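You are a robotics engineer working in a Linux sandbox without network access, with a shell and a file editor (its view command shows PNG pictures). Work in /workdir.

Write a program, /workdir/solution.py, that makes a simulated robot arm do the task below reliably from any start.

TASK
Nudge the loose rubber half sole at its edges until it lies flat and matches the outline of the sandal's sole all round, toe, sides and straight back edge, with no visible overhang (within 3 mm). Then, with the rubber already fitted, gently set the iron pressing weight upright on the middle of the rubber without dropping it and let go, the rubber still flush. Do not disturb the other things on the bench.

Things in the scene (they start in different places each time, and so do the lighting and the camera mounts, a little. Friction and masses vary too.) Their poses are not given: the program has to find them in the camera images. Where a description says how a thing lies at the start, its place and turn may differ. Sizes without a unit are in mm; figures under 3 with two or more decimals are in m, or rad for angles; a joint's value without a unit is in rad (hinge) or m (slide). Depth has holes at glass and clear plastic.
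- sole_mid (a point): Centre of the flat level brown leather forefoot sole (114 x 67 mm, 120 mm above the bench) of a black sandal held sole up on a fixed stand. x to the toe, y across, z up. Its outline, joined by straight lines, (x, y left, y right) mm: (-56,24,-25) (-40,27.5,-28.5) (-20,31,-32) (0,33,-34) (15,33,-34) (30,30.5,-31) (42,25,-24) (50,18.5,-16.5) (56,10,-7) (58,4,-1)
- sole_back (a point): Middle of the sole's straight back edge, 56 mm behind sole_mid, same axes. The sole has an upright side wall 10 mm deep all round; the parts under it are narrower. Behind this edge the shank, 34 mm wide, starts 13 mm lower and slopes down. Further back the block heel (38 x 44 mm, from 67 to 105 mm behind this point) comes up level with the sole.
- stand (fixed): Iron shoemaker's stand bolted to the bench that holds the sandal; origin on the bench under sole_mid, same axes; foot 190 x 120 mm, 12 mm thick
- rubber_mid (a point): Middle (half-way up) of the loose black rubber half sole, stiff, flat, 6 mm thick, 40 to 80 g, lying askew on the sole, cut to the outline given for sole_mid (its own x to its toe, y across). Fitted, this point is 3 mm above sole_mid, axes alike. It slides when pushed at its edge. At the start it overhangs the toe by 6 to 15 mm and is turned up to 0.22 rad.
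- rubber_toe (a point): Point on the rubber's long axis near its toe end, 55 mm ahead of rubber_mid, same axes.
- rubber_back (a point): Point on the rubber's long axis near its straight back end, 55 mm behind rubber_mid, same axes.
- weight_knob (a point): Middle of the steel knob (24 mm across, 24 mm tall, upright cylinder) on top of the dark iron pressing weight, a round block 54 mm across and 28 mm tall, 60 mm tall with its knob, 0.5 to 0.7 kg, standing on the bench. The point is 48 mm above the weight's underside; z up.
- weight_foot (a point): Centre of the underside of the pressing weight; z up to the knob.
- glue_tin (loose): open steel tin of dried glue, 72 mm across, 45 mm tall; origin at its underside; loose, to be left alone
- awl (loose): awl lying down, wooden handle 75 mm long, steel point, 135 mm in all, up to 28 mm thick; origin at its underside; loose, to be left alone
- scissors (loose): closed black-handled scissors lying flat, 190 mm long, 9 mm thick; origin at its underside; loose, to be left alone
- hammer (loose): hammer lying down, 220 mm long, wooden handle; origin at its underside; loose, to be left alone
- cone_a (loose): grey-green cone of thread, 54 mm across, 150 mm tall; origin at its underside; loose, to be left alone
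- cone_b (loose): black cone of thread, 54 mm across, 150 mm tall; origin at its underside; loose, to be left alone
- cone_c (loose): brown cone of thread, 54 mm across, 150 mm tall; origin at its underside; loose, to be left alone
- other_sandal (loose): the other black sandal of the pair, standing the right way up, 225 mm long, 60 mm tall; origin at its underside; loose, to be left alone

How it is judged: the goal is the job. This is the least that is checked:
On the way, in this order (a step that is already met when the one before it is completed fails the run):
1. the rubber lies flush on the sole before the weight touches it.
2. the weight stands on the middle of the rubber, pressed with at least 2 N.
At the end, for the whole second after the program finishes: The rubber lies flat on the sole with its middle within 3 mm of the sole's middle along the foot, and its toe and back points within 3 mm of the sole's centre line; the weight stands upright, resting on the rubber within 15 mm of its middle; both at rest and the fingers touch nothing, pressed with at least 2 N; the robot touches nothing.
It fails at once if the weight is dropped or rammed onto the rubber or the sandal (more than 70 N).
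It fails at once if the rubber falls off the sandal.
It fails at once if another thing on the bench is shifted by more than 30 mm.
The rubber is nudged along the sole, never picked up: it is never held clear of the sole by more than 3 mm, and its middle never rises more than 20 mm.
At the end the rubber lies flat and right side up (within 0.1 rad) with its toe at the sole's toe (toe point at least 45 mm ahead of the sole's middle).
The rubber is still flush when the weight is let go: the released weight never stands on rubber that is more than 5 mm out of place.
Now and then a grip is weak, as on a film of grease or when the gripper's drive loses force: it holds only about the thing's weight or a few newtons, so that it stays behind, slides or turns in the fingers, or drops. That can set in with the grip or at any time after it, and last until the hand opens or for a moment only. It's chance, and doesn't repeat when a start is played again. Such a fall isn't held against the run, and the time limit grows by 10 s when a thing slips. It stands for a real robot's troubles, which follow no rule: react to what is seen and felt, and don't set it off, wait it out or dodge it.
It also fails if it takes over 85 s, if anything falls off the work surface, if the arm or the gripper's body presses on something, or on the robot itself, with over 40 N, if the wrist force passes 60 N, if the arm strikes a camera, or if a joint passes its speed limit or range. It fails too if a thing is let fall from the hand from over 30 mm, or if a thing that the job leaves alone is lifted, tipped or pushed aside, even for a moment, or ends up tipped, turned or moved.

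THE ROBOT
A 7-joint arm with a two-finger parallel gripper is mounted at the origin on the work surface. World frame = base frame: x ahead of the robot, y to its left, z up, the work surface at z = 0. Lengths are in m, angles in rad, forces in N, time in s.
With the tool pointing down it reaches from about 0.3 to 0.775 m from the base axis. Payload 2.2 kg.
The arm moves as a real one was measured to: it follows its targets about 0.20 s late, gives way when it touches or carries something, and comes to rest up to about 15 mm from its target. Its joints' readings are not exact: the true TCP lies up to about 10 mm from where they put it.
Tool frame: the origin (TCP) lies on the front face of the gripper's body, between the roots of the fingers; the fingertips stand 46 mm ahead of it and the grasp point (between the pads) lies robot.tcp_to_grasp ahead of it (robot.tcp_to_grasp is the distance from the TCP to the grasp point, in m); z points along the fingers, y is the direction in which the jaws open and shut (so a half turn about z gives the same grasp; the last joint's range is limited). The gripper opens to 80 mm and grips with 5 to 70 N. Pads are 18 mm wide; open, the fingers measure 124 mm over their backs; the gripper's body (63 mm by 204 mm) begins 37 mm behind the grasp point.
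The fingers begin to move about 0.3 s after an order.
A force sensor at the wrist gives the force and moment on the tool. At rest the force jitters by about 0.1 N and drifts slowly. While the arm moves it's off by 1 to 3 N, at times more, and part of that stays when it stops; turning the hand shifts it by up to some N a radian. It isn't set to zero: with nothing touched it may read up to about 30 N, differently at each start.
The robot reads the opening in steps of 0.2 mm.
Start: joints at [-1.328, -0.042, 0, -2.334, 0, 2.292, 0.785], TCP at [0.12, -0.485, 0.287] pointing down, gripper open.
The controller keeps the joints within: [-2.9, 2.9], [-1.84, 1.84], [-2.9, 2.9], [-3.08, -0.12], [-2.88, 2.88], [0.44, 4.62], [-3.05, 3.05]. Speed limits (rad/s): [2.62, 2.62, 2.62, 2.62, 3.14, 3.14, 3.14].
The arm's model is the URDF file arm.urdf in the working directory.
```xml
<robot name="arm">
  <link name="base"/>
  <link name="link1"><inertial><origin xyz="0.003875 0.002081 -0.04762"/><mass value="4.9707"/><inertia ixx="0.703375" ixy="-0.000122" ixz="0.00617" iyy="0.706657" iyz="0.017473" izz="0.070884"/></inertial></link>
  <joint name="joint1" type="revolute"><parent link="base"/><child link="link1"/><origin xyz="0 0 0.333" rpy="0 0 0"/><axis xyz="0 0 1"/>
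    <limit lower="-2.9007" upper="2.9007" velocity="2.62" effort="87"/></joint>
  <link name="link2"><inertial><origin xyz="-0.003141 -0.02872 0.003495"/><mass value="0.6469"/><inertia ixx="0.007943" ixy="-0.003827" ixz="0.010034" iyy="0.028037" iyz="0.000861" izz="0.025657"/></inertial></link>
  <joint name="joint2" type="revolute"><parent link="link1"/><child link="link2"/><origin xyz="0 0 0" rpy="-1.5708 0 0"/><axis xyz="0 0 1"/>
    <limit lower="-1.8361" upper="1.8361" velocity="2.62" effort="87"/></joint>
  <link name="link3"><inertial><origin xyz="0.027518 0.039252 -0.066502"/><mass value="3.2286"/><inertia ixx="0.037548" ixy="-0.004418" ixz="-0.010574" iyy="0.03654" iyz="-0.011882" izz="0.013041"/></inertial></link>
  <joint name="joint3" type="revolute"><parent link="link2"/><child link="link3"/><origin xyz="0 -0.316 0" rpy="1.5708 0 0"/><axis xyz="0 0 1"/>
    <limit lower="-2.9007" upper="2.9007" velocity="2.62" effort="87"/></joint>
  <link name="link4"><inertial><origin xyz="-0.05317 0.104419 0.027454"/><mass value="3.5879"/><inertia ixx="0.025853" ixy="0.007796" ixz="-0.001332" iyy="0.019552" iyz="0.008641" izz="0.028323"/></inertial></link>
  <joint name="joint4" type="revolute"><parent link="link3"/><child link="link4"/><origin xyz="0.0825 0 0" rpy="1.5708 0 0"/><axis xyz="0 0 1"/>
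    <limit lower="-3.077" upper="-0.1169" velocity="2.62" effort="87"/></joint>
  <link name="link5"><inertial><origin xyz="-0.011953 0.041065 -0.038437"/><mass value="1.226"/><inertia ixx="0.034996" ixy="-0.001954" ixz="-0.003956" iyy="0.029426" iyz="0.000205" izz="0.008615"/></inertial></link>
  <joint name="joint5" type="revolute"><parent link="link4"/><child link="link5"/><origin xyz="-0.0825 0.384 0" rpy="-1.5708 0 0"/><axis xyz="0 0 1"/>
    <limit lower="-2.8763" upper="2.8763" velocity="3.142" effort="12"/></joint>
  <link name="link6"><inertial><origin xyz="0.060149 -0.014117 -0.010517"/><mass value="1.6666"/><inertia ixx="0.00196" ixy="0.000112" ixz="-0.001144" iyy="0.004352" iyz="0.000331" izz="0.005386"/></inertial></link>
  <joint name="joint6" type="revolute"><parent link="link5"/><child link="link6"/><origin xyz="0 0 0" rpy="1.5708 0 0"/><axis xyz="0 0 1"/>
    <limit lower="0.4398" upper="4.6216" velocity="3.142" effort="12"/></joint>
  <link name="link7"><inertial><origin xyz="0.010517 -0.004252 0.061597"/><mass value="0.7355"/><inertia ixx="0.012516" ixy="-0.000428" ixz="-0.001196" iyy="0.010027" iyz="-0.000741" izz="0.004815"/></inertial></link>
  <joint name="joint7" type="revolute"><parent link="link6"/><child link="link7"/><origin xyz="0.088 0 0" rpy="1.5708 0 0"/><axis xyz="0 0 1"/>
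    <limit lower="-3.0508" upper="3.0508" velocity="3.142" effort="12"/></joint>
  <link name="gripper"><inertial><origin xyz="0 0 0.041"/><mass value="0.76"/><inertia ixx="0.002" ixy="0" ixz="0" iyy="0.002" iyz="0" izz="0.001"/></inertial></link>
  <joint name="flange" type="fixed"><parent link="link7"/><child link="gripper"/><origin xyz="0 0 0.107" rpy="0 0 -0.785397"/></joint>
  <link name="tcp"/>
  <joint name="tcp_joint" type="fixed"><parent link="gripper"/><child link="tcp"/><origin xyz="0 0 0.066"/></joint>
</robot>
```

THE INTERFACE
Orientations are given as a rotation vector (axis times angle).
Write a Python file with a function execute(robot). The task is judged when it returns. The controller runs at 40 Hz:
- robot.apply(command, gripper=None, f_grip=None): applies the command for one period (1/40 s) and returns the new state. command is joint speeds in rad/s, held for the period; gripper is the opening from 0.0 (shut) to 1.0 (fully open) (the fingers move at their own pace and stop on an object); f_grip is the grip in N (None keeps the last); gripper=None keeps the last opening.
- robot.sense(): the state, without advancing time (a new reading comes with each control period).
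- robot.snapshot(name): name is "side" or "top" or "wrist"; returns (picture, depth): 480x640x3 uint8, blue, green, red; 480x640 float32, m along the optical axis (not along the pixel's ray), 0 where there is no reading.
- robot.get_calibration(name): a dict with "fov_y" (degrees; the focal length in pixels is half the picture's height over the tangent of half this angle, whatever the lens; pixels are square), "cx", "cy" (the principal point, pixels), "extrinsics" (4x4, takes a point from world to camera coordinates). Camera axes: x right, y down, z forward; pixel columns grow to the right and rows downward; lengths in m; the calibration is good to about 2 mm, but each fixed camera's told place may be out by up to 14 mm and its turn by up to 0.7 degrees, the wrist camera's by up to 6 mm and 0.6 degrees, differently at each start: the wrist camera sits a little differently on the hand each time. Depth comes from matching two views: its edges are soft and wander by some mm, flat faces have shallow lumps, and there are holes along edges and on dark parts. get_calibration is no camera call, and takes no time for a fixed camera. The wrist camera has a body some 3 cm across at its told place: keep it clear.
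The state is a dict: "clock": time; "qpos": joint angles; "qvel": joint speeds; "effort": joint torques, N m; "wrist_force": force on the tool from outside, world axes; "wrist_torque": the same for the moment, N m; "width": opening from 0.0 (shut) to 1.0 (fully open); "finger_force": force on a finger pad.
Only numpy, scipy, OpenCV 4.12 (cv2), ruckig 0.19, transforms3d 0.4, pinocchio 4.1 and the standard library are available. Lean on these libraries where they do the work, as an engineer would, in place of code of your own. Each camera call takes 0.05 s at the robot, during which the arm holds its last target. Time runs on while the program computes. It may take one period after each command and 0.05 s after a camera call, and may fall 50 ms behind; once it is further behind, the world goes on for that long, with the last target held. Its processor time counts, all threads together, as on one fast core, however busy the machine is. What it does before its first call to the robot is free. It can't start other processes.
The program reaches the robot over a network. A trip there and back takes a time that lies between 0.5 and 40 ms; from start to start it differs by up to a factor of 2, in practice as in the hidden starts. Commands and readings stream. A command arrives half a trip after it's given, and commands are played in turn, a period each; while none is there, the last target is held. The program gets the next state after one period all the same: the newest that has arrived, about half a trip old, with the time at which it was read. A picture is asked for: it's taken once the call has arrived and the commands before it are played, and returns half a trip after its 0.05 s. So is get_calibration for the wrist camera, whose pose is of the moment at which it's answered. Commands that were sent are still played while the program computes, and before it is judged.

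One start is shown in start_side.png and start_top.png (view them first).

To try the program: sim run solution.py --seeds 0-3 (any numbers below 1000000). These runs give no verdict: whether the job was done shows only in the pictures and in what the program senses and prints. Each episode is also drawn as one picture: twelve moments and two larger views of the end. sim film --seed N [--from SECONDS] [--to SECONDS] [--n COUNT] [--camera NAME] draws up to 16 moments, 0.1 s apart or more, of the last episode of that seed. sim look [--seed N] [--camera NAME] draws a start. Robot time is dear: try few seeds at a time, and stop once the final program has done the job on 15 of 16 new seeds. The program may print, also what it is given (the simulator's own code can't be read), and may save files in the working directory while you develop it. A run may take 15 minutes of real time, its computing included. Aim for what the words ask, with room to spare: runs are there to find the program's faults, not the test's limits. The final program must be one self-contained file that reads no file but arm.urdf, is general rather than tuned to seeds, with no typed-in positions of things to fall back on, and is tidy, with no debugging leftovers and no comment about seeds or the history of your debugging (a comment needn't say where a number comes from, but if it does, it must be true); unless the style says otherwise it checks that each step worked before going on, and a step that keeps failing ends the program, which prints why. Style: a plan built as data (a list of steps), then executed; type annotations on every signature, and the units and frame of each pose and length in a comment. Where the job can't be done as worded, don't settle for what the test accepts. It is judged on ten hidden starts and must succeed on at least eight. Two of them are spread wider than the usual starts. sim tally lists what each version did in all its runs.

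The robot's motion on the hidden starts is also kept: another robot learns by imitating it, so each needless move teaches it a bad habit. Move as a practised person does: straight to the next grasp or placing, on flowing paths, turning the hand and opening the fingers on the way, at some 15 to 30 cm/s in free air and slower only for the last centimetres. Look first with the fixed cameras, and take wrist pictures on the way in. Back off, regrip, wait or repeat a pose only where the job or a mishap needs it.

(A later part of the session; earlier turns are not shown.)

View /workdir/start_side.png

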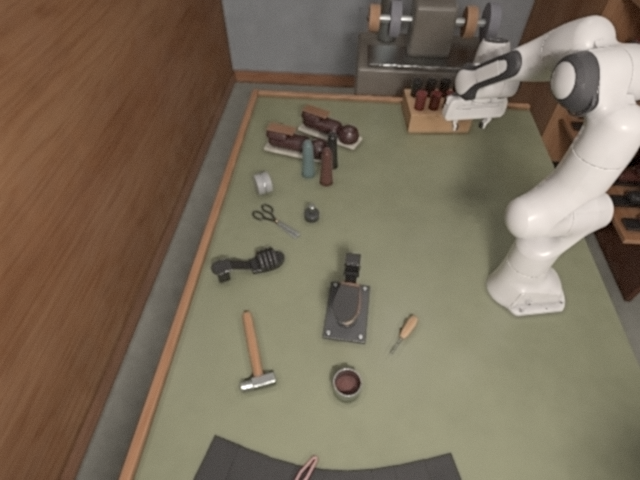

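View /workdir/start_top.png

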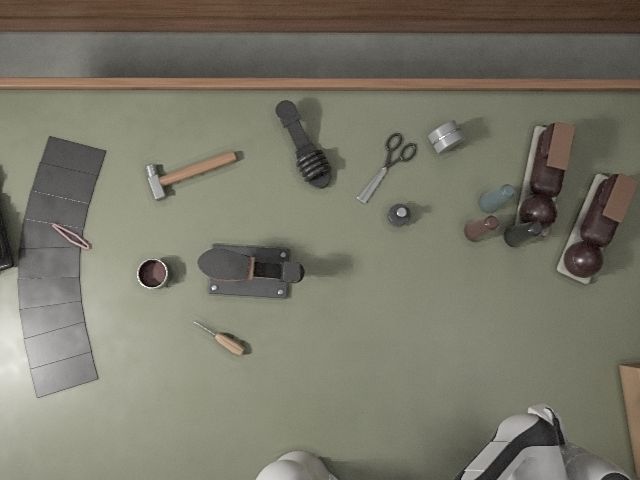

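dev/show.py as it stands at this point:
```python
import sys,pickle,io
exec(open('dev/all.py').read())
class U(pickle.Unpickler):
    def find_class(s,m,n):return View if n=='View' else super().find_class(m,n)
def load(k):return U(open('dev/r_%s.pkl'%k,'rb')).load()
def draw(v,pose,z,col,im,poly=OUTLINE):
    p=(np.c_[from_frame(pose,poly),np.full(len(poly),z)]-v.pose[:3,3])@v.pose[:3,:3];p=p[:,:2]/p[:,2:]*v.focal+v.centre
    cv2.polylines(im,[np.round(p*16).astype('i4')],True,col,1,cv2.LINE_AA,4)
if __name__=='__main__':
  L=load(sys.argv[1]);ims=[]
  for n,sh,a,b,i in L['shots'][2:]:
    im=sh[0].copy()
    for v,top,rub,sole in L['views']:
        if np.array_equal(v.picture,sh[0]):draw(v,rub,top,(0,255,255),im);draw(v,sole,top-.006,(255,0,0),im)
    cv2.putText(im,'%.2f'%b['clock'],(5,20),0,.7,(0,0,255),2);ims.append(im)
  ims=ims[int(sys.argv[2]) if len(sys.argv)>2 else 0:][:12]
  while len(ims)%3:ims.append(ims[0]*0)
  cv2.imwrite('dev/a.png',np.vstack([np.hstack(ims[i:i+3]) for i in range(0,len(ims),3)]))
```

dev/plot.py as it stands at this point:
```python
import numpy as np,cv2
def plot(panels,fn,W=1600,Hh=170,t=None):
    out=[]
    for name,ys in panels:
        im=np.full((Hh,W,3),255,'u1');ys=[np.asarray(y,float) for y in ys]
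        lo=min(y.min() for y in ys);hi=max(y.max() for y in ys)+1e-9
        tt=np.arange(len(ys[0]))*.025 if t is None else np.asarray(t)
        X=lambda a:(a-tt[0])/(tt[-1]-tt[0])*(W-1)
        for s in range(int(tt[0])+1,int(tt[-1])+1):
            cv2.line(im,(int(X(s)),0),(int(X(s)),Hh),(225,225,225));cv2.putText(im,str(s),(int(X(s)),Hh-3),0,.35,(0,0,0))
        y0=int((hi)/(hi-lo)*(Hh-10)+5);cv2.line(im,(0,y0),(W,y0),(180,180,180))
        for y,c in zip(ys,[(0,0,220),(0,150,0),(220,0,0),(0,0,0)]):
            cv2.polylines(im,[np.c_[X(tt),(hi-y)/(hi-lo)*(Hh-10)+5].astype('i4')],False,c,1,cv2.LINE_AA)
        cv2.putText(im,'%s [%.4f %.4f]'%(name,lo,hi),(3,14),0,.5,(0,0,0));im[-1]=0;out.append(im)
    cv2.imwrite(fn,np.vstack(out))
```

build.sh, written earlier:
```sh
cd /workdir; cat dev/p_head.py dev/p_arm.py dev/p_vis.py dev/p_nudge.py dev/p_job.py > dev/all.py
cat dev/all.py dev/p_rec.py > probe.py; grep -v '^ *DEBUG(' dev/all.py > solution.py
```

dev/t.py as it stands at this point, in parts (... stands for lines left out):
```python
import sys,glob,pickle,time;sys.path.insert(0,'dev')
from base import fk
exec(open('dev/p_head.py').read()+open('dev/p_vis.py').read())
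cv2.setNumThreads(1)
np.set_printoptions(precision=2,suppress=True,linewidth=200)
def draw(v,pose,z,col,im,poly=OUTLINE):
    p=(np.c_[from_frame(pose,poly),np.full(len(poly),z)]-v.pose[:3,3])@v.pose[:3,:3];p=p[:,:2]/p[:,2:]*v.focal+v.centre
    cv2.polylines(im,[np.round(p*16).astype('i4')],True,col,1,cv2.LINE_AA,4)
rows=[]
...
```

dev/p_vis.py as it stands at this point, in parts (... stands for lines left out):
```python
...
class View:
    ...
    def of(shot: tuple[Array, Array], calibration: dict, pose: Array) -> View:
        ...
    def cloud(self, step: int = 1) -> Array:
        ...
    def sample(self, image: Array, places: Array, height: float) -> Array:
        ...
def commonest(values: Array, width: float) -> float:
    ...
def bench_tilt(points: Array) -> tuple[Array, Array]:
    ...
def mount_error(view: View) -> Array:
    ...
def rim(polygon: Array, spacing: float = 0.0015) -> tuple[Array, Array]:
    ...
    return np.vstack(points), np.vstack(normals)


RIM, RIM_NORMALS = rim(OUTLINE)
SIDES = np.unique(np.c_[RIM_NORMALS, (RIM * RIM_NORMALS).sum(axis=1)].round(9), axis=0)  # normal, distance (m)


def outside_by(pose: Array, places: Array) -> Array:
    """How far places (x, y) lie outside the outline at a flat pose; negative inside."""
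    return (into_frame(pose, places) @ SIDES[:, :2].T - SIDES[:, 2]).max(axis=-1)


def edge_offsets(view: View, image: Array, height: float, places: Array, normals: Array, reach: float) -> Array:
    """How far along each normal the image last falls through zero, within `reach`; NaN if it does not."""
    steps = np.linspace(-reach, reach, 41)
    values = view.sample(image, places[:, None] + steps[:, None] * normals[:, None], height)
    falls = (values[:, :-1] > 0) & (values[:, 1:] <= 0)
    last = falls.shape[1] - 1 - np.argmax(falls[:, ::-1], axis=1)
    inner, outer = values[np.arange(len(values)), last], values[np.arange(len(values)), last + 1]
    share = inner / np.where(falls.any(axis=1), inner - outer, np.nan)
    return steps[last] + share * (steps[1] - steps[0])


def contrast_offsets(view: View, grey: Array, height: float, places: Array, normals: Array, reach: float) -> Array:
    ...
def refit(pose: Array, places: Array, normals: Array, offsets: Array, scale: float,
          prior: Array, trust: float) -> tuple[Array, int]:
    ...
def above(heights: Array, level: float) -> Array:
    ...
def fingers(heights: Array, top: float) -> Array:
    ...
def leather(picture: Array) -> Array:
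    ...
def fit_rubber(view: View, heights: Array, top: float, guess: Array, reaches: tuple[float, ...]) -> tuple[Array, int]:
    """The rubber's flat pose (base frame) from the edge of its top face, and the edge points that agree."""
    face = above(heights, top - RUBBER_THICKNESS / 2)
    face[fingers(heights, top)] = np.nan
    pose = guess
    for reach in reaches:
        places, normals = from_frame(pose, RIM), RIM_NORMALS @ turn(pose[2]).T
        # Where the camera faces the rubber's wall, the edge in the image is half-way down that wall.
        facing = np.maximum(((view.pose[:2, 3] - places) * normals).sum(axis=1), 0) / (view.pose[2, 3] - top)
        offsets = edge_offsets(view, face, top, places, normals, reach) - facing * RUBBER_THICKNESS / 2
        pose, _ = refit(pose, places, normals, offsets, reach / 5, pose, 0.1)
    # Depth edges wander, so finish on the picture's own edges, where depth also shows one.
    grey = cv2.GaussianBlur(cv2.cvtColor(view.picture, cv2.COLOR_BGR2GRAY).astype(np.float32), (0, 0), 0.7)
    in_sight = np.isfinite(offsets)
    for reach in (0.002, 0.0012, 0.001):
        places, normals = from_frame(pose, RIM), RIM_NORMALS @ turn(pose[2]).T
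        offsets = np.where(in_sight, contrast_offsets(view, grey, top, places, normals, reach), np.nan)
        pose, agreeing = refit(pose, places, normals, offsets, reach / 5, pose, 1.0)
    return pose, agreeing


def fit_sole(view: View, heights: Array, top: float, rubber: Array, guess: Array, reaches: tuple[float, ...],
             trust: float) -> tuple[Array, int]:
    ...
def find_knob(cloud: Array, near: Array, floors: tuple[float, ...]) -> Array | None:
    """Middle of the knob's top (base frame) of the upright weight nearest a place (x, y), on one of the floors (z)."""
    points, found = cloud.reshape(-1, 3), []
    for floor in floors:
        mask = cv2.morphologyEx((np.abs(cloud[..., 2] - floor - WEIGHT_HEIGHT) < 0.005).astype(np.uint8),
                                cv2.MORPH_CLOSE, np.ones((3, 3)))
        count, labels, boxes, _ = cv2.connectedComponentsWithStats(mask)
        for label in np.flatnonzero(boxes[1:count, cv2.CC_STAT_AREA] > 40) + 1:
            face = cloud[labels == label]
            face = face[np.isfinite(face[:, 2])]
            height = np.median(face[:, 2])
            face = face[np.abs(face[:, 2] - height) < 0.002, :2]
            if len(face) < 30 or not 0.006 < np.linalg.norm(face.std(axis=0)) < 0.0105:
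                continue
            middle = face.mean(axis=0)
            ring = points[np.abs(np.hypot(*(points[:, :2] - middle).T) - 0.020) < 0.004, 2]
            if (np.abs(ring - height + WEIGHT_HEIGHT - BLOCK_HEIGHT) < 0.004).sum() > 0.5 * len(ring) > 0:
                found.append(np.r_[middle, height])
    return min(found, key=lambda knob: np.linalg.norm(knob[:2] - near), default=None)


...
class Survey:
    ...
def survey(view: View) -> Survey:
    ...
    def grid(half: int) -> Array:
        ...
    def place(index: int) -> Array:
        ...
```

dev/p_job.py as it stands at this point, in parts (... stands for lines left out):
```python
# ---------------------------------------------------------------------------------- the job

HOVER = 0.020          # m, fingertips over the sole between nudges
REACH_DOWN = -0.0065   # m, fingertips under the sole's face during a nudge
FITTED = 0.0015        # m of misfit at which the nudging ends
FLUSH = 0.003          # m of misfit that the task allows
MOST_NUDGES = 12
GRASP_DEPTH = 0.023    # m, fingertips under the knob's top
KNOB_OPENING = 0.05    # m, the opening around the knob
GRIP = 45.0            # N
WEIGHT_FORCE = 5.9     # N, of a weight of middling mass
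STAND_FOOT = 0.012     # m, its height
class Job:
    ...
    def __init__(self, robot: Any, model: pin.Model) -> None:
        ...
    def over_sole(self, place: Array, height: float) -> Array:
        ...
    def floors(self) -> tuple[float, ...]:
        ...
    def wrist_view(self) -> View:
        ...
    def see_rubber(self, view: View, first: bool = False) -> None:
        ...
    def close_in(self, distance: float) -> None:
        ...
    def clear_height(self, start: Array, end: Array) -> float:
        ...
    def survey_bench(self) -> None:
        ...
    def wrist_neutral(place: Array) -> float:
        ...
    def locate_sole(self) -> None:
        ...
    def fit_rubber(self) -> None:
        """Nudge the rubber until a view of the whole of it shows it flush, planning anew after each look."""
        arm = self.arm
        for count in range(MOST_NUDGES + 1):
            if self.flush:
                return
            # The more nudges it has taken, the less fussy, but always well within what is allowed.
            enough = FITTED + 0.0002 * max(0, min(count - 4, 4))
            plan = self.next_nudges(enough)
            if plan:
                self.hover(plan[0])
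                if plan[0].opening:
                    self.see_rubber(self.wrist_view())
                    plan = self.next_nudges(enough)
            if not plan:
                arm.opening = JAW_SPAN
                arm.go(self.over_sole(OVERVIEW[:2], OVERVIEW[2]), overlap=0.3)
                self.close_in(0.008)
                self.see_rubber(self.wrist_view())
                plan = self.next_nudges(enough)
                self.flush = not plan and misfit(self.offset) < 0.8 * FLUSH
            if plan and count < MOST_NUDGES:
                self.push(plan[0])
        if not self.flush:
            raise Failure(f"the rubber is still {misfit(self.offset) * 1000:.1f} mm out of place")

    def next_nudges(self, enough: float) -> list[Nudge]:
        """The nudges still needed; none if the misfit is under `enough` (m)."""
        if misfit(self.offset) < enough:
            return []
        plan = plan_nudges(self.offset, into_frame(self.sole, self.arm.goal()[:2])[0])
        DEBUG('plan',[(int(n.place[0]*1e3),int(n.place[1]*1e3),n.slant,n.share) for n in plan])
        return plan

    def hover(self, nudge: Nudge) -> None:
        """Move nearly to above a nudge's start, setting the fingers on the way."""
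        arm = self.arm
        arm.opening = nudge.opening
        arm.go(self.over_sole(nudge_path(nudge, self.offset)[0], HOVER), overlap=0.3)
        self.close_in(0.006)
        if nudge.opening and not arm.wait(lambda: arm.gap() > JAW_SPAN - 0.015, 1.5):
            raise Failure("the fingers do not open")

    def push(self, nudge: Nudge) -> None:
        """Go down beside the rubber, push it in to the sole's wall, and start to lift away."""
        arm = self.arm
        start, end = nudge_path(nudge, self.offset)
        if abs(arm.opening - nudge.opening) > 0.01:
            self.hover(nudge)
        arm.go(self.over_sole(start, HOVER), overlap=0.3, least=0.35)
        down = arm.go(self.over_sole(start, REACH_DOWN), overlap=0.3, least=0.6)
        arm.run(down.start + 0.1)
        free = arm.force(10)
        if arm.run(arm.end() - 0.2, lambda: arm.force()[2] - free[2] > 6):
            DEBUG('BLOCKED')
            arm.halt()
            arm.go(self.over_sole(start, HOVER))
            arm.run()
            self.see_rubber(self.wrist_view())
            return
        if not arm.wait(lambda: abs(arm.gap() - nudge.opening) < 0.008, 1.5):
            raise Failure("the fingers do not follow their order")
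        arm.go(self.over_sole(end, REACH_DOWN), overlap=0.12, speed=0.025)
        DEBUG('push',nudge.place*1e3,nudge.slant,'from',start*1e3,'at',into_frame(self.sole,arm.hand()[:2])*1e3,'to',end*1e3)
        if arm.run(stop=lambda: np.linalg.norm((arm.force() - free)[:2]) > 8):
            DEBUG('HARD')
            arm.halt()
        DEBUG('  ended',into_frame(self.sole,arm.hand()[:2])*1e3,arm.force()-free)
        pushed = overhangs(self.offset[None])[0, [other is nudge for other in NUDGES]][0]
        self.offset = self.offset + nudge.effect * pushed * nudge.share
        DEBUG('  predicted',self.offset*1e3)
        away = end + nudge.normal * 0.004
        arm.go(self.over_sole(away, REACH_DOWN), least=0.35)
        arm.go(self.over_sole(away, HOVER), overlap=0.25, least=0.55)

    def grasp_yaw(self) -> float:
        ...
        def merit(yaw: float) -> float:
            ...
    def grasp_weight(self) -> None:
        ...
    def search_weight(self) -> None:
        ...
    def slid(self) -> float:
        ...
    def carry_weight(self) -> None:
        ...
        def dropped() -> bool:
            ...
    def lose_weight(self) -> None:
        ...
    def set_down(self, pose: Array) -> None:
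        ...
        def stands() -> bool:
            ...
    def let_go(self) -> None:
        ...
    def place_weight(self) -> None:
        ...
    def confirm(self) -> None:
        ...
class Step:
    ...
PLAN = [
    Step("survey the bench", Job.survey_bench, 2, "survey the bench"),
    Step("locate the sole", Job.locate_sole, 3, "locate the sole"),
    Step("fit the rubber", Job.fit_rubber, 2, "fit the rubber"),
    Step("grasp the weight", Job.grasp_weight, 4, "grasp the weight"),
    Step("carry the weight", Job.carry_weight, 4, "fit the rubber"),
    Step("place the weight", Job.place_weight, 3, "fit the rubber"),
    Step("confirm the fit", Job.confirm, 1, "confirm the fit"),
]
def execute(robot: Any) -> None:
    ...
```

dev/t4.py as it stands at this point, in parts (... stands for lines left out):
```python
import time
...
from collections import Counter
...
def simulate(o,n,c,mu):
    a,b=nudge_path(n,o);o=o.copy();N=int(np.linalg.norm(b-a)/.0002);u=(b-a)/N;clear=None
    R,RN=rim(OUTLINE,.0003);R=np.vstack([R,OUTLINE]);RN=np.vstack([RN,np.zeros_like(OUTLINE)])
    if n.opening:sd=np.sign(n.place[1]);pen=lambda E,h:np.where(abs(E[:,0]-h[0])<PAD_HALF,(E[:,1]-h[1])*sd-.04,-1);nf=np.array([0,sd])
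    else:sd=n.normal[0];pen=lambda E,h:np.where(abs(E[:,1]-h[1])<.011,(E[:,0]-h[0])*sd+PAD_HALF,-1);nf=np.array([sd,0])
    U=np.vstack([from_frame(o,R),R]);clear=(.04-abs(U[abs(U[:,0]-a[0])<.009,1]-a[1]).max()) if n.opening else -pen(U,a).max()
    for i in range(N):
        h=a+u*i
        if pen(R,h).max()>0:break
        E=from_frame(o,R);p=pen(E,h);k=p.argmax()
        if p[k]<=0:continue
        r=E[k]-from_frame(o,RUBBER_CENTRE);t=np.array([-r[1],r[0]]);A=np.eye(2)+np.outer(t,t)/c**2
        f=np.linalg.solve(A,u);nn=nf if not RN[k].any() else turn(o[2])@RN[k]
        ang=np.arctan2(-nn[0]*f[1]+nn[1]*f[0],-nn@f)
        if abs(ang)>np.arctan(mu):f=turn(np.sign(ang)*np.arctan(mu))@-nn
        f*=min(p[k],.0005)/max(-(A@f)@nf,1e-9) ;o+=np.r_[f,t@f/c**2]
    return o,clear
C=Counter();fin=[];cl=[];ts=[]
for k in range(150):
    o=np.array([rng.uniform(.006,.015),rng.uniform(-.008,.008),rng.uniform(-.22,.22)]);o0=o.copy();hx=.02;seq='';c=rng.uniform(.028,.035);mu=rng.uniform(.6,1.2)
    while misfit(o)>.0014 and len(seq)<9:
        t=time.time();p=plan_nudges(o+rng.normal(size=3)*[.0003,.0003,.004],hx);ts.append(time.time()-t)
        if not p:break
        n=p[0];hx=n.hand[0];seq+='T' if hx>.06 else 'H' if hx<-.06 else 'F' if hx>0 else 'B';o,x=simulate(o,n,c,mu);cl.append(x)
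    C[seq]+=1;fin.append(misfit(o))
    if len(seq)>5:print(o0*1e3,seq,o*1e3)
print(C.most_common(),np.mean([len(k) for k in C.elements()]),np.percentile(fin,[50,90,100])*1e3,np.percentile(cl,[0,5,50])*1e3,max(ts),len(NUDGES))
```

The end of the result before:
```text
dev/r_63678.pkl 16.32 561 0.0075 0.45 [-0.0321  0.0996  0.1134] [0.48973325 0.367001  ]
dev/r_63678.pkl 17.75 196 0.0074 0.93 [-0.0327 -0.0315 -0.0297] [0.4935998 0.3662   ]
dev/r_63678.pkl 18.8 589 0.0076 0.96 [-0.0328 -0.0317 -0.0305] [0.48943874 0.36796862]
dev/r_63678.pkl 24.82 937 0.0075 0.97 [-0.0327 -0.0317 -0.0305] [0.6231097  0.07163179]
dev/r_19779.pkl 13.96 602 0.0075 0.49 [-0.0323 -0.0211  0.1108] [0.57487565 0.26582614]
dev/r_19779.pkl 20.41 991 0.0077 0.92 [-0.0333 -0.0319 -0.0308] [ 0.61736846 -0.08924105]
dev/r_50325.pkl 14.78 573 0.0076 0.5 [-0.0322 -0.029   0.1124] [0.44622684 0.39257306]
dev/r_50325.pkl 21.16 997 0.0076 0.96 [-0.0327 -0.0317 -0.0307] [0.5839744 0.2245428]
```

```bash
cd /workdir; python3 - <<'E'
s=open('dev/p_vis.py').read()
s=s.replace('''0.020) < 0.004, 2]
            if''','''0.020) < 0.004, 2]
            ring = ring[ring < height]  # the fingers may be overhead
            if''')
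s=s.replace("offsets, reach / 5, pose, 1.0)","offsets, reach / 5, guess, 0.02)")
a=s.index("def outside_by");b=s.index("def edge_offsets")
s=s[:a]+'''def outside_by(pose: Array, places: Array, sides: Array = SIDES) -> Array:
    """How far places (x, y) lie outside the outline at a flat pose; negative inside."""
    return (into_frame(pose, places) @ sides[:, :2].T - sides[:, 2]).max(axis=-1)


'''+s[b:]
open('dev/p_vis.py','w').write(s)
E
cat > dev/p_nudge.py <<'E'
# ---------------------------------------------------------------------------------- planning the nudges
# The fingertips go down beside the sole, so that its wall stops each nudge with the rubber's edge flush there.
# An "offset" is the rubber's flat pose in the sole frame. All lengths here are in m, in the sole frame.

FRICTION_RADIUS = 0.031  # the sole's friction moment on the rubber over its friction force
MOST_SLANT = 0.6         # rad, between a push's force and the edge's normal, before the finger may slide
STANDOFF = 0.005         # left between finger and rubber on the way down
PRESS = 0.0012           # by which a push is aimed past the sole's wall
OVERVIEW = np.array([-0.030, 0.0, 0.045])  # the fingertips' place for a view of the whole rubber
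TOE, BACK = np.array([0.058, 0.0015]), np.array([-0.056, 0.0])
EXTREMES = np.array([(-0.056, 0.024), (-0.056, -0.025), TOE, (0.042, 0.025), (0.042, -0.024)])


@dataclass(frozen=True)
class Nudge:
    """A straight push at one place of the outline. With arrays for fields it is a table of such pushes."""
    place: Array    # (x, y) of the contact when the finger meets the sole's wall
    normal: Array   # outward unit normal of the outline there
    hand: Array     # (x, y) between the fingertips at that moment
    travel: Array   # (x, y) moved by the finger, per unit of overhang pushed in
    opening: Array  # open to push a side with one pad, shut to push an end with both fingers
    share: Array    # of the overhang that is pushed in

    def __getitem__(self, rows: Any) -> Nudge:
        return Nudge(*(field[rows] for field in vars(self).values()))


def all_nudges() -> Nudge:
    """The table of pushes to choose from."""
    angles = np.linspace(-0.9, 0.9, 9)  # rad, of the finger's way from the normal
    contacts = [(TOE, np.array([1.0, 0.0]), TOE + [PAD_HALF, 0], 0.0, angles, (0.7, 1.0)),
                (BACK, np.array([-1.0, 0.0]), BACK - [PAD_HALF, 0], 0.0, (0.0,), (1.0,))]
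    for x in (-0.046, -0.034, -0.016, 0.023, 0.035):
        for side, widths in ((1, STATIONS[:, 1]), (-1, STATIONS[:, 2])):
            y, further = np.interp([x, x + 0.001], STATIONS[:, 0], widths)
            normal = side * np.array([y - further, 0.001]) / np.hypot(y - further, 0.001)
            hand = (x + np.sign(x) * PAD_HALF, y - side * JAW_SPAN / 2)  # the pad's inner corner touches
            ways = [angle for angle in angles if abs((turn(angle) @ normal)[1]) > 0.7]
            contacts.append(((x, y), normal, hand, JAW_SPAN, ways, (1.0,)))
    rows = [(place, normal, hand, turn(angle) @ -normal / np.cos(angle), opening, share)
            for place, normal, hand, opening, ways, shares in contacts for angle in ways for share in shares]
    return Nudge(*(np.array(column) for column in zip(*rows)))


NUDGES = all_nudges()


def misfit(offset: Array) -> Array:
    """How far the worst point of the rubber's edge is from its place, for one offset or an array of them."""
    x, y, yaw = np.moveaxis(offset, -1, 0)[..., None]
    return np.sqrt(((x - yaw * EXTREMES[:, 1]) ** 2 + (y + yaw * EXTREMES[:, 0]) ** 2).max(axis=-1))


def overhangs(offsets: Array, places: Array) -> Array:
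    """How far the rubber stands out at each of m places of the outline, for each of n offsets: n x m."""
    places, which = np.unique(places, axis=0, return_inverse=True)
    cos, sin = np.cos(offsets[:, 2:]), np.sin(offsets[:, 2:])
    dx, dy = places[:, 0] - offsets[:, :1], places[:, 1] - offsets[:, 1:2]
    seen_from_rubber = np.dstack([cos * dx + sin * dy, cos * dy - sin * dx])
    depth = -outside_by(np.zeros(3), seen_from_rubber, SIDES[SIDES[:, 0] > -0.9])  # all but the back edge
    # The shut fingers are flat, so at the toe the rubber's foremost corner counts.
    foremost = (offsets[:, :1] + cos * OUTLINE[:, 0] - sin * OUTLINE[:, 1]).max(axis=1, keepdims=True)
    depth = np.where(places[:, 0] == TOE[0], foremost - TOE[0], depth)
    return np.where(places[:, 0] == BACK[0], -offsets[:, :1], depth)[:, which]


def after_nudges(offsets: Array, nudges: Nudge, pushes: Array) -> tuple[Array, Array]:
    """The offsets after n pushes of given depths, if the finger does not slide, and the slant of each force."""
    moves = nudges.travel * pushes[:, None]
    levers = nudges.place - moves - offsets[:, :2]
    at_toe = nudges.place[:, 0] == TOE[0]
    levers[at_toe, 1] = TOE[1] + 0.8 * TOE[0] * offsets[at_toe, 2]  # the contact rolls round the toe
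    slides = moves
    for _ in range(2):
        across = (levers + (moves - slides) / 2) @ turn(np.pi / 2).T  # half-way through the push
        spins = (across * moves).sum(axis=1) / (FRICTION_RADIUS ** 2 + (across ** 2).sum(axis=1))
        slides = moves - spins[:, None] * across
    inward = -(slides * nudges.normal).sum(axis=1) / (np.hypot(*slides.T) + 1e-9)
    return offsets + np.c_[slides, spins], np.arccos(np.clip(inward, -1, 1))


def plan_nudges(offset: Array, hand_x: float) -> list[Nudge]:
    """The run of up to four nudges that best fits the rubber; `hand_x` is where the hand is along the sole."""
    room = np.where(NUDGES.opening > 0, JAW_SPAN - 2 * np.abs(NUDGES.place[:, 1]) - 0.008, np.inf)
    offsets, costs, hands, runs = offset[None], np.zeros(1), np.array([hand_x]), np.zeros((1, 0), int)
    best_cost, best = np.inf, []
    for _ in range(4):
        pushes = overhangs(offsets, NUDGES.place) * NUDGES.share
        corners = BACK[0] + offsets[:, :1] - offsets[:, 2:] * NUDGES.place[:, 1]
        met = (NUDGES.opening == 0) | (corners < NUDGES.place[:, 0] - 0.003)  # the pad must not pass behind it
        run, choice = np.nonzero((pushes > 0.0007) & (pushes < room) & met)
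        if not len(run):
            break
        pushes, nudges = pushes[run, choice], NUDGES[choice]
        offsets, slants = after_nudges(offsets[run], nudges, pushes)
        # Costs count as misfit: so much for each nudge, for the way to it and for the risk that it goes otherwise.
        risks = 0.2 * slants ** 2 + 0.05 * (1 - nudges.share) + 10.0 * (slants > MOST_SLANT)
        costs = costs[run] + 0.0006 + 0.003 * np.abs(nudges.hand[:, 0] - hands[run]) + risks * pushes
        hands, runs = nudges.hand[:, 0], np.c_[runs[run], choice]
        totals = costs + misfit(offsets) + 0.03 * pushes + 0.003 * np.abs(hands - OVERVIEW[0])
        if totals.min() < best_cost:
            best_cost, best = totals.min(), runs[totals.argmin()]
        keep = np.argsort(totals)[:400]
        offsets, costs, hands, runs = offsets[keep], costs[keep], hands[keep], runs[keep]
    return [NUDGES[index] for index in best]


def nudge_path(nudge: Nudge, offset: Array) -> tuple[Array, Array]:
    """Where the hand goes down and where its push ends, (x, y)."""
    both = np.vstack([from_frame(offset, RIM), RIM])
    if nudge.opening > 0:
        end = nudge.hand + nudge.travel * PRESS
        starts = nudge.hand - np.arange(0.0, 0.03, 0.0005)[:, None] * nudge.travel
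        between = np.abs(both[:, 0] - starts[:, :1]) < PAD_HALF + 0.002
        gaps = JAW_SPAN / 2 - np.where(between, np.abs(both[:, 1] - starts[:, 1:]), 0).max(axis=1)
        return starts[np.argmax(np.minimum(gaps, STANDOFF))], end
    overhang = overhangs(offset[None], nudge.place[None]).item()
    # The fingers end half-way between the sole's tip and the rubber's, so as to meet both.
    drift = (from_frame(offset, nudge.place) - nudge.place)[1] + nudge.travel[1] * overhang * nudge.share
    wall = nudge.hand + [0, np.clip(drift / 2, -0.005, 0.005)]
    depth = PRESS if nudge.share == 1 else (nudge.share - 1) * overhang
    return wall - nudge.travel * (overhang + STANDOFF), wall + nudge.travel * depth


E
python3 - <<'E'
s=open('/workdir/dev/p_job.py').read()
s=s.replace('''        pushed = overhangs(self.offset[None])[0, [other is nudge for other in NUDGES]][0]
        self.offset = self.offset + nudge.effect * pushed * nudge.share
''','''        pushed = overhangs(self.offset[None], nudge.place[None])[0] * nudge.share
        self.offset = after_nudges(self.offset[None], nudge[None], pushed)[0][0]
''').replace("n.slant,n.share","n.travel.round(1).tolist(),float(n.share)").replace("nudge.slant,'from'","'from'").replace("FITTED = 0.0015","FITTED = 0.0017").replace("0.0002 * max(0","0.00015 * max(0").replace("arm.opening = nudge.opening","arm.opening = float(nudge.opening)")
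open('/workdir/dev/p_job.py','w').write(s)
E
sed -i 's/,len(NUDGES))/)/;s/RUBBER_CENTRE/np.zeros(2)/;s/>.0014/>.0017/' dev/t4.py; OMP_NUM_THREADS=1 python3 dev/t4.py;  python3 dev/t.py 1 | sed 's/.*bench//'
```

```text
[('TB', 45), ('TF', 22), ('FTB', 20), ('FT', 12), ('T', 7), ('TFB', 7), ('FTF', 7), ('BTF', 5), ('BTB', 4), ('FB', 3), ('TT', 2), ('BT', 2), ('TTF', 1), ('FFT', 1), ('FFTB', 1), ('FFTF', 1), ('TFBH', 1), ('TBF', 1), ('FBF', 1), ('TTB', 1), ('F', 1), ('TFH', 1), ('TFTB', 1), ('FTT', 1), ('TBBF', 1), ('BTTF', 1)] 2.36 [0.6 1.3 1.7] [2.3 4.2 5. ] 0.023169517517089844
[-0.35 -0.92 -3.03]
 5.18 [ 575.21   99.42 1078.65] 90 [ 565.03   90.91 1215.48] 95 [  11.52   -6.58 -136.83] 0.044
 4.90 [ 575.92   99.7  1082.9 ] 120 [ 565.84   91.78 1210.84] 96 [  10.95   -6.64 -127.95] 0.042
 4.77 [ 576.11   99.78 1081.74] 127 [ 566.43   92.8  1207.18] 104 [   9.97   -6.57 -125.44] 0.037
 4.80 [ 575.41  100.12 1084.67] 79 [ 565.21   92.1  1209.24] 70 [  11.1    -6.71 -124.57] 0.040
 5.15 [ 576.46   99.8  1075.02] 64 [ 566.76   92.66 1209.44] 17 [  10.11   -6.56 -134.41] 0.038
 5.19 [ 576.55   99.79 1079.03] 89 [ 566.77   92.56 1211.09] 33 [  10.21   -6.61 -132.06] 0.040
 5.24 [ 576.64   99.83 1079.42] 101 [ 566.9    92.46 1216.42] 35 [  10.29   -6.58 -137.  ] 0.033
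 5.24 [ 575.61   99.41 1080.34] 134 [ 565.95   91.25 1207.42] 77 [  11.06   -6.13 -127.08] 0.033
[-3.15 -5.23 -1.53]
 6.26 [ 616.1   -77.6  1645.41] 64 [ 621.82  -86.94 1801.06] 68 [  10.4     3.43 -155.65] 0.037
 5.73 [ 616.98  -77.16 1644.63] 85 [ 622.79  -85.58 1801.2 ] 77 [   9.52    3.73 -156.57] 0.034
 5.30 [ 617.33  -77.45 1643.22] 89 [ 623.31  -85.78 1798.83] 27 [   9.47    3.94 -155.62] 0.037
 6.05 [ 616.03  -77.09 1643.29] 69 [ 621.76  -85.84 1801.03] 77 [   9.84    3.59 -157.74] 0.037
 5.40 [ 618.09  -77.06 1646.13] 36 [ 621.76  -85.84 1801.03] 0 [   9.39    1.57 -154.9 ] 0.040
 5.50 [ 618.33  -77.13 1646.25] 52 [ 621.76  -85.84 1801.03] 0 [   9.26    1.35 -154.78] 0.037
 5.29 [ 618.41  -76.97 1645.12] 53 [ 621.76  -85.84 1801.03] 0 [   9.41    1.24 -155.91] 0.036
 4.58 [ 617.22  -76.81 1639.82] 103 [ 623.05  -85.63 1810.86] 49 [   9.95    3.57 -171.04] 0.035
[-5.42 -0.67 -0.08]
 5.03 [ 625.67   86.96 1033.35] 84 [ 624.6    73.75 1248.6 ] 79 [  12.86    3.17 -215.25] 0.035
 5.18 [ 626.19   87.24 1032.35] 81 [ 625.7    74.97 1241.68] 74 [  11.77    3.51 -209.33] 0.036
 5.29 [ 626.41   87.38 1034.4 ] 102 [ 626.08   75.71 1238.51] 82 [  11.14    3.49 -204.11] 0.038
 5.26 [ 625.76   87.61 1037.52] 115 [ 625.03   74.98 1242.2 ] 85 [  12.19    3.39 -204.67] 0.035
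 5.58 [ 626.72   87.33 1028.54] 59 [ 625.03   74.98 1242.2 ] 0 [  12.24    2.39 -213.66] 0.039
 5.66 [ 626.87   87.36 1035.23] 77 [ 626.     74.65 1244.33] 3 [  12.32    3.25 -209.1 ] 0.037
 5.82 [ 626.89   87.24 1032.38] 76 [ 626.14   74.93 1238.54] 12 [  11.88    3.31 -206.16] 0.035
 6.06 [ 625.74   86.74 1038.74] 165 [ 626.36   73.71 1215.07] 35 [  12.      5.12 -176.33] 0.037
```

```bash
cd /workdir; sh dev/build.sh; sim run probe.py --seeds 3-7
```

```text
seed 3: ran (19.41 s, 0.57 s of it while the program computed)
  peaks (forces smoothed over 0.04 s; joint_speed as a share of its limit): {'wrist_N': 6.93, 'joint_speed': 0.44}
  printed:
    0.00 weights [(array([0.5, 0.4]), 0.08)] 0.9708898067474365
    3.28 see top 131.7 [ 565.9   91.8 1209.3] 110 76 offset [  10.9   -6.6 -128.4] misfit 18.5
    3.28 plan [(58, 1, [-1.0, 1.3], 1.0), (-16, -32, [-0.4, 1.0], 1.0)]
    4.81 push [58.   1.5] from [ 82.9 -18.7] at [ 82.4 -18.7] to [65.8  2.9]
    6.01   ended [68.2  1.1] [ 3.   2.8 -1.4]
    6.01   predicted [ 0.1 -3.6 57.2]
    6.01 plan [(-16, -32, [-0.4, 1.0], 1.0)]
    7.21 see top 131.6 [ 566.1   92.4 1213.5] 125 74 offset [ 0.6 -2.7 35.1] misfit 4.8
    7.21 plan [(-16, -32, [-0.4, 1.0], 1.0)]
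    7.81 push [-16.  -32.4] from [-21.8  -1.3] at [-22.2  -0.8] to [-25.5   8.9]
    8.41   ended [-25.6   8.3] [ 1.8 -0.4 -0.8]
    8.41   predicted [ 0.7 -0.1 -4.2]
    9.16 see top 132.1 [ 566.1   92.4 1213.5] 106 0 offset [ 0.   0.1 -4.9] misfit 0.4
    10.99 knob [542.5 441.3  66.2] [-1.4 -2.4  0.5] turn 0.0
    12.59 grip 23.1 44.984008725732565 [  0.   -0.8 -22.2]
    13.07 slid 0.0
    16.67 touch [ 0.7  0.4  0.  -0.4] 3.5 23.0
    17.99 see top 131.8 [ 566.1   92.4 1213.5] 97 0 offset [-0.2  0.  -4.6] misfit 0.4
    17.99 astray 3.2
    Done: the weight stands on the rubber, which is flush within 0.4 mm.
    rec 52187
seed 4: ran (19.95 s, 0.34 s of it while the program computed)
  peaks (forces smoothed over 0.04 s; joint_speed as a share of its limit): {'wrist_N': 8.02, 'joint_speed': 0.42}
  printed:
    0.00 weights [(array([ 0.5, -0.3]), 0.04)] 0.9968603253364563
    3.42 see top 132.4 [ 645.8  133.5 1230.6] 90 51 offset [  12.6   -1.8 -142.2] misfit 17.9
    3.42 plan [(58, 1, [-1.0, 0.8], 1.0), (-34, 28, [-0.1, -1.0], 1.0)]
    4.99 push [58.   1.5] from [ 84.6 -12.6] at [ 83.8 -12.4] to [65.8  2.4]
    6.04   ended [68.1  0.7] [ 4.   2.7 -1.1]
    6.04   predicted [ -0.2   0.7 -12.5]
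    7.29 see top 132.3 [ 645.7  133.6 1229.7] 126 0 offset [  0.7   2.  -41.5] misfit 4.6
    7.29 plan [(-16, 31, [-0.7, -1.1], 1.0)]
    8.07 push [-16.   31.4] from [-19.8  -0.5] at [-20.1  -0.2] to [-25.8  -9.9]
    8.67   ended [-25.6  -9.2] [-0.8 -0.2 -1.4]
    8.67   predicted [ 0.3 -0.   2.5]
    9.44 see top 132.8 [ 645.7  133.6 1229.7] 126 0 offset [ 0.1  0.1 -2.9] misfit 0.3
    11.47 knob [ 532.4 -313.5   65.5] [ 2.6 -8.2 -0.9] turn 0.0
    13.10 grip 23.1 44.99585023149848 [  0.2   0.5 -22.3]
    13.57 slid 0.7
    17.23 touch [ 0.1 -0.3  0.4  0.6] 6.1 23.0
    18.55 see top 132.5 [ 645.7  133.6 1229.7] 87 0 offset [-0.3 -0.4 -5.1] misfit 0.8
    18.55 astray 2.1
    Done: the weight stands on the rubber, which is flush within 0.8 mm.
    rec 39042
seed 5: ran (18.3 s, 0.37 s of it while the program computed)
  peaks (forces smoothed over 0.04 s; joint_speed as a share of its limit): {'wrist_N': 7.68, 'joint_speed': 0.46}
  printed:
    0.00 weights [(array([0.5, 0.4]), 0.07)] 0.9852100014686584
    3.38 see top 132.0 [ 573.6  170.6 1382.5] 116 65 offset [   9.2   -2.  -191.9] misfit 17.2
    3.38 plan [(58, 1, [-1.0, 1.3], 1.0), (-34, 28, [-0.6, -1.1], 1.0)]
    4.93 push [58.   1.5] from [ 80.9 -16.9] at [ 80.2 -16.9] to [65.8  2.1]
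    6.01   ended [68.4 -0.7] [ 3.3  2.9 -1.7]
    6.01   predicted [ -0.2   0.9 -49.6]
    6.01 plan [(-34, 28, [-0.6, -1.1], 1.0)]
    7.31 see top 131.8 [ 573.4  170.7 1382. ] 89 17 offset [  0.9   1.4 -82.2] misfit 6.6
    7.31 plan [(-46, 26, [-0.6, -1.1], 1.0)]
    7.91 push [-46.   26.2] from [-49.6  -2.9] at [-50.   -2.2] to [-55.7 -15.2]
    8.56   ended [-55.3 -14.7] [-0.4  0.2 -0.3]
    8.56   predicted [ 0.6 -0.2 -0.4]
    9.41 see top 131.8 [ 573.4  170.7 1382. ] 101 0 offset [ 0.7 -0.5  5.6] misfit 1.2
    10.91 knob [446.3 412.9  65.7] [-6.9 -2.4 -0.3] turn 0.0
    12.51 grip 23.1 44.99402755871415 [ -0.   -0.7 -22.3]
    12.98 slid 0.3
    15.56 touch [ 0.2  0.1  0.9 -0.5] 4.4 23.0
    16.88 see top 132.1 [ 573.4  170.7 1382. ] 63 0 offset [ 0.4 -0.6  6. ] misfit 1.0
    16.88 astray 3.4
    Done: the weight stands on the rubber, which is flush within 1.0 mm.
    rec 43637
seed 6: ran (18.59 s, 0.41 s of it while the program computed)
  peaks (forces smoothed over 0.04 s; joint_speed as a share of its limit): {'wrist_N': 8.73, 'joint_speed': 0.5}
  printed:
    0.00 weights [(array([0.5, 0.4]), 0.08), (array([0.3, 0.2]), 0.27)] 0.9803919196128845
    3.17 see top 131.8 [ 513.8  145.3 1479.5] 112 65 offset [ 14.2   1.4 -92.9] misfit 17.7
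    3.17 plan [(23, 31, [-0.2, -1.0], 1.0), (58, 1, [-1.0, 0.5], 1.0), (-16, 31, [-0.1, -1.0], 1.0)]
    4.02 see top 131.9 [ 513.9  145.3 1479.5] 86 0 offset [ 14.5   0.6 -89.5] misfit 17.5
    4.02 plan [(58, 1, [-1.0, 0.2], 1.0), (-34, 28, [-0.3, -1.1], 1.0)]
    5.27 push [58.   1.5] from [86.6 -3.6] at [85.8 -3.3] to [65.8  1.2]
    6.22   ended [67.6  0.7] [-0.   1.6 -0.7]
    6.22   predicted [ -0.2   1.7 -50.2]
    6.22 plan [(-34, 28, [-0.3, -1.1], 1.0)]
    7.52 see top 131.6 [ 513.4  145.5 1476.3] 114 25 offset [ -0.1   2.5 -46.8] misfit 5.3
    7.52 plan [(-16, 31, [-0.4, -1.0], 1.0)]
    8.19 push [-16.   31.4] from [-21.8   0.3] at [-22.2   0.3] to [-25.5  -9.9]
    8.79   ended [-25.5  -9.9] [-1.5  0.3  0.3]
    8.79   predicted [ 0.  -0.1 -6.2]
    9.54 see top 131.7 [ 513.4  145.5 1476.3] 135 0 offset [-0.4 -0.7 -2.4] misfit 0.9
    11.07 knob [534.4 420.1  66.4] [ 6.8 -5.5  0.7] turn 0.0
    12.69 grip 23.1 44.91926874965429 [  0.2  -0.7 -22.2]
    13.17 slid 0.4
    15.85 touch [ 0.   0.3  0.7 -0. ] 3.8 23.0
    17.18 see top 132.0 [ 513.4  145.5 1476.3] 82 0 offset [-0.9 -1.  -5.6] misfit 1.6
    17.18 astray 2.6
    Done: the weight stands on the rubber, which is flush within 1.6 mm.
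    rec 73435
seed 7: ran (19.29 s, 0.28 s of it while the program computed)
  peaks (forces smoothed over 0.04 s; joint_speed as a share of its limit): {'wrist_N': 8.79, 'joint_speed': 0.43}
  printed:
    0.00 weights [(array([0.5, 0.2]), 0.05)] 0.984656810760498
    3.31 see top 132.4 [ 624.9  125.8 1302.2] 114 62 offset [  9.6   5.6 143. ] misfit 17.4
    3.31 plan [(58, 1, [-1.0, -0.8], 1.0), (23, 31, [0.3, -1.1], 1.0)]
    4.86 push [58.   1.5] from [81.1 16.1] at [80.5 16. ] to [65.8  3.8]
    5.73   ended [67.4  4.9] [-0.7  1.2 -0.1]
    5.73   predicted [-0.   3.2 58. ]
    5.73 plan [(23, 31, [0.3, -1.1], 1.0)]
    6.73 see top 132.5 [ 626.   125.8 1299.5] 66 24 offset [-0.   2.3 54.1] misfit 5.5
    6.73 plan [(23, 31, [0.6, -1.1], 1.0)]
    7.33 push [23.  31.7] from [26.7  1.2] at [26.4  1.2] to [32.8 -9.7]
    7.93   ended [32.5 -9.6] [-0.7  0.2  0.2]
    7.93   predicted [ 0.1 -0.1 -5.2]
    9.01 see top 132.3 [ 626.   125.8 1299.5] 129 0 offset [ -0.2   0.9 -15.5] misfit 1.8
    9.01 plan [(-16, 31, [-0.4, -1.0], 1.0)]
    9.76 push [-16.   31.4] from [-22.5  -1.8] at [-22.9  -1.4] to [-25.5  -9.9]
    10.36   ended [-25.1  -8.5] [-2.1  0.1  0.9]
    10.36   predicted [-0.2 -0.  -1.8]
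    11.13 see top 132.3 [ 626.   125.8 1299.5] 127 0 offset [-0.2  0.5 -8.7] misfit 1.1
    12.32 knob [513.1 249.3  65.7] [ 1.7 -8.5 -0.8] turn 0.5
    13.92 grip 23.1 44.94577741250396 [  0.1  -0.1 -22.3]
    14.39 slid 1.0
    16.62 touch [0.  0.4 1.2 0.1] 4.1 23.0
    17.94 see top 132.8 [ 626.   125.8 1299.5] 84 0 offset [ -0.6   0.1 -13.5] misfit 1.3
    17.94 astray 3.1
    Done: the weight stands on the rubber, which is flush within 1.3 mm.
    rec 52893
seed 3 drawn, picture: /workdir/pics/film_20_3.png
seed 4 drawn, picture: /workdir/pics/film_20_4.png
seed 5 drawn, picture: /workdir/pics/film_20_5.png
seed 6 drawn, picture: /workdir/pics/film_20_6.png
seed 7 drawn, picture: /workdir/pics/film_20_7.png
5 run
```

```bash
cd /workdir; cat > dev/t6.py <<'E'
import sys;sys.path.insert(0,'dev')
from show import *
from plot import plot
L=load(sys.argv[1]);R=np.array(L['ref']);t=R[:,0];F=np.array([l[1]['wrist_force'] for l in L['log']]);C=np.array([l[0] for l in L['log']])
v=np.linalg.norm(np.gradient(R[:,1:4],t,axis=0),axis=1)
plot([('speed',[v]),('err',np.clip((R[:,1:4]-R[:,5:8]).T*1e3,-12,12)),('z',[R[:,3]]),('F',(F-F[0]).T),('gap',[[l[1]['width'] for l in L['log']],[l[1]['finger_force']/50 for l in L['log']]]),('cmd',C[:,[0,1,3,5]].T)],'dev/b.png',t=t)
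E
python3 dev/t6.py 39042
```

View /workdir/dev/b.png

View /workdir/pics/film_20_4.png

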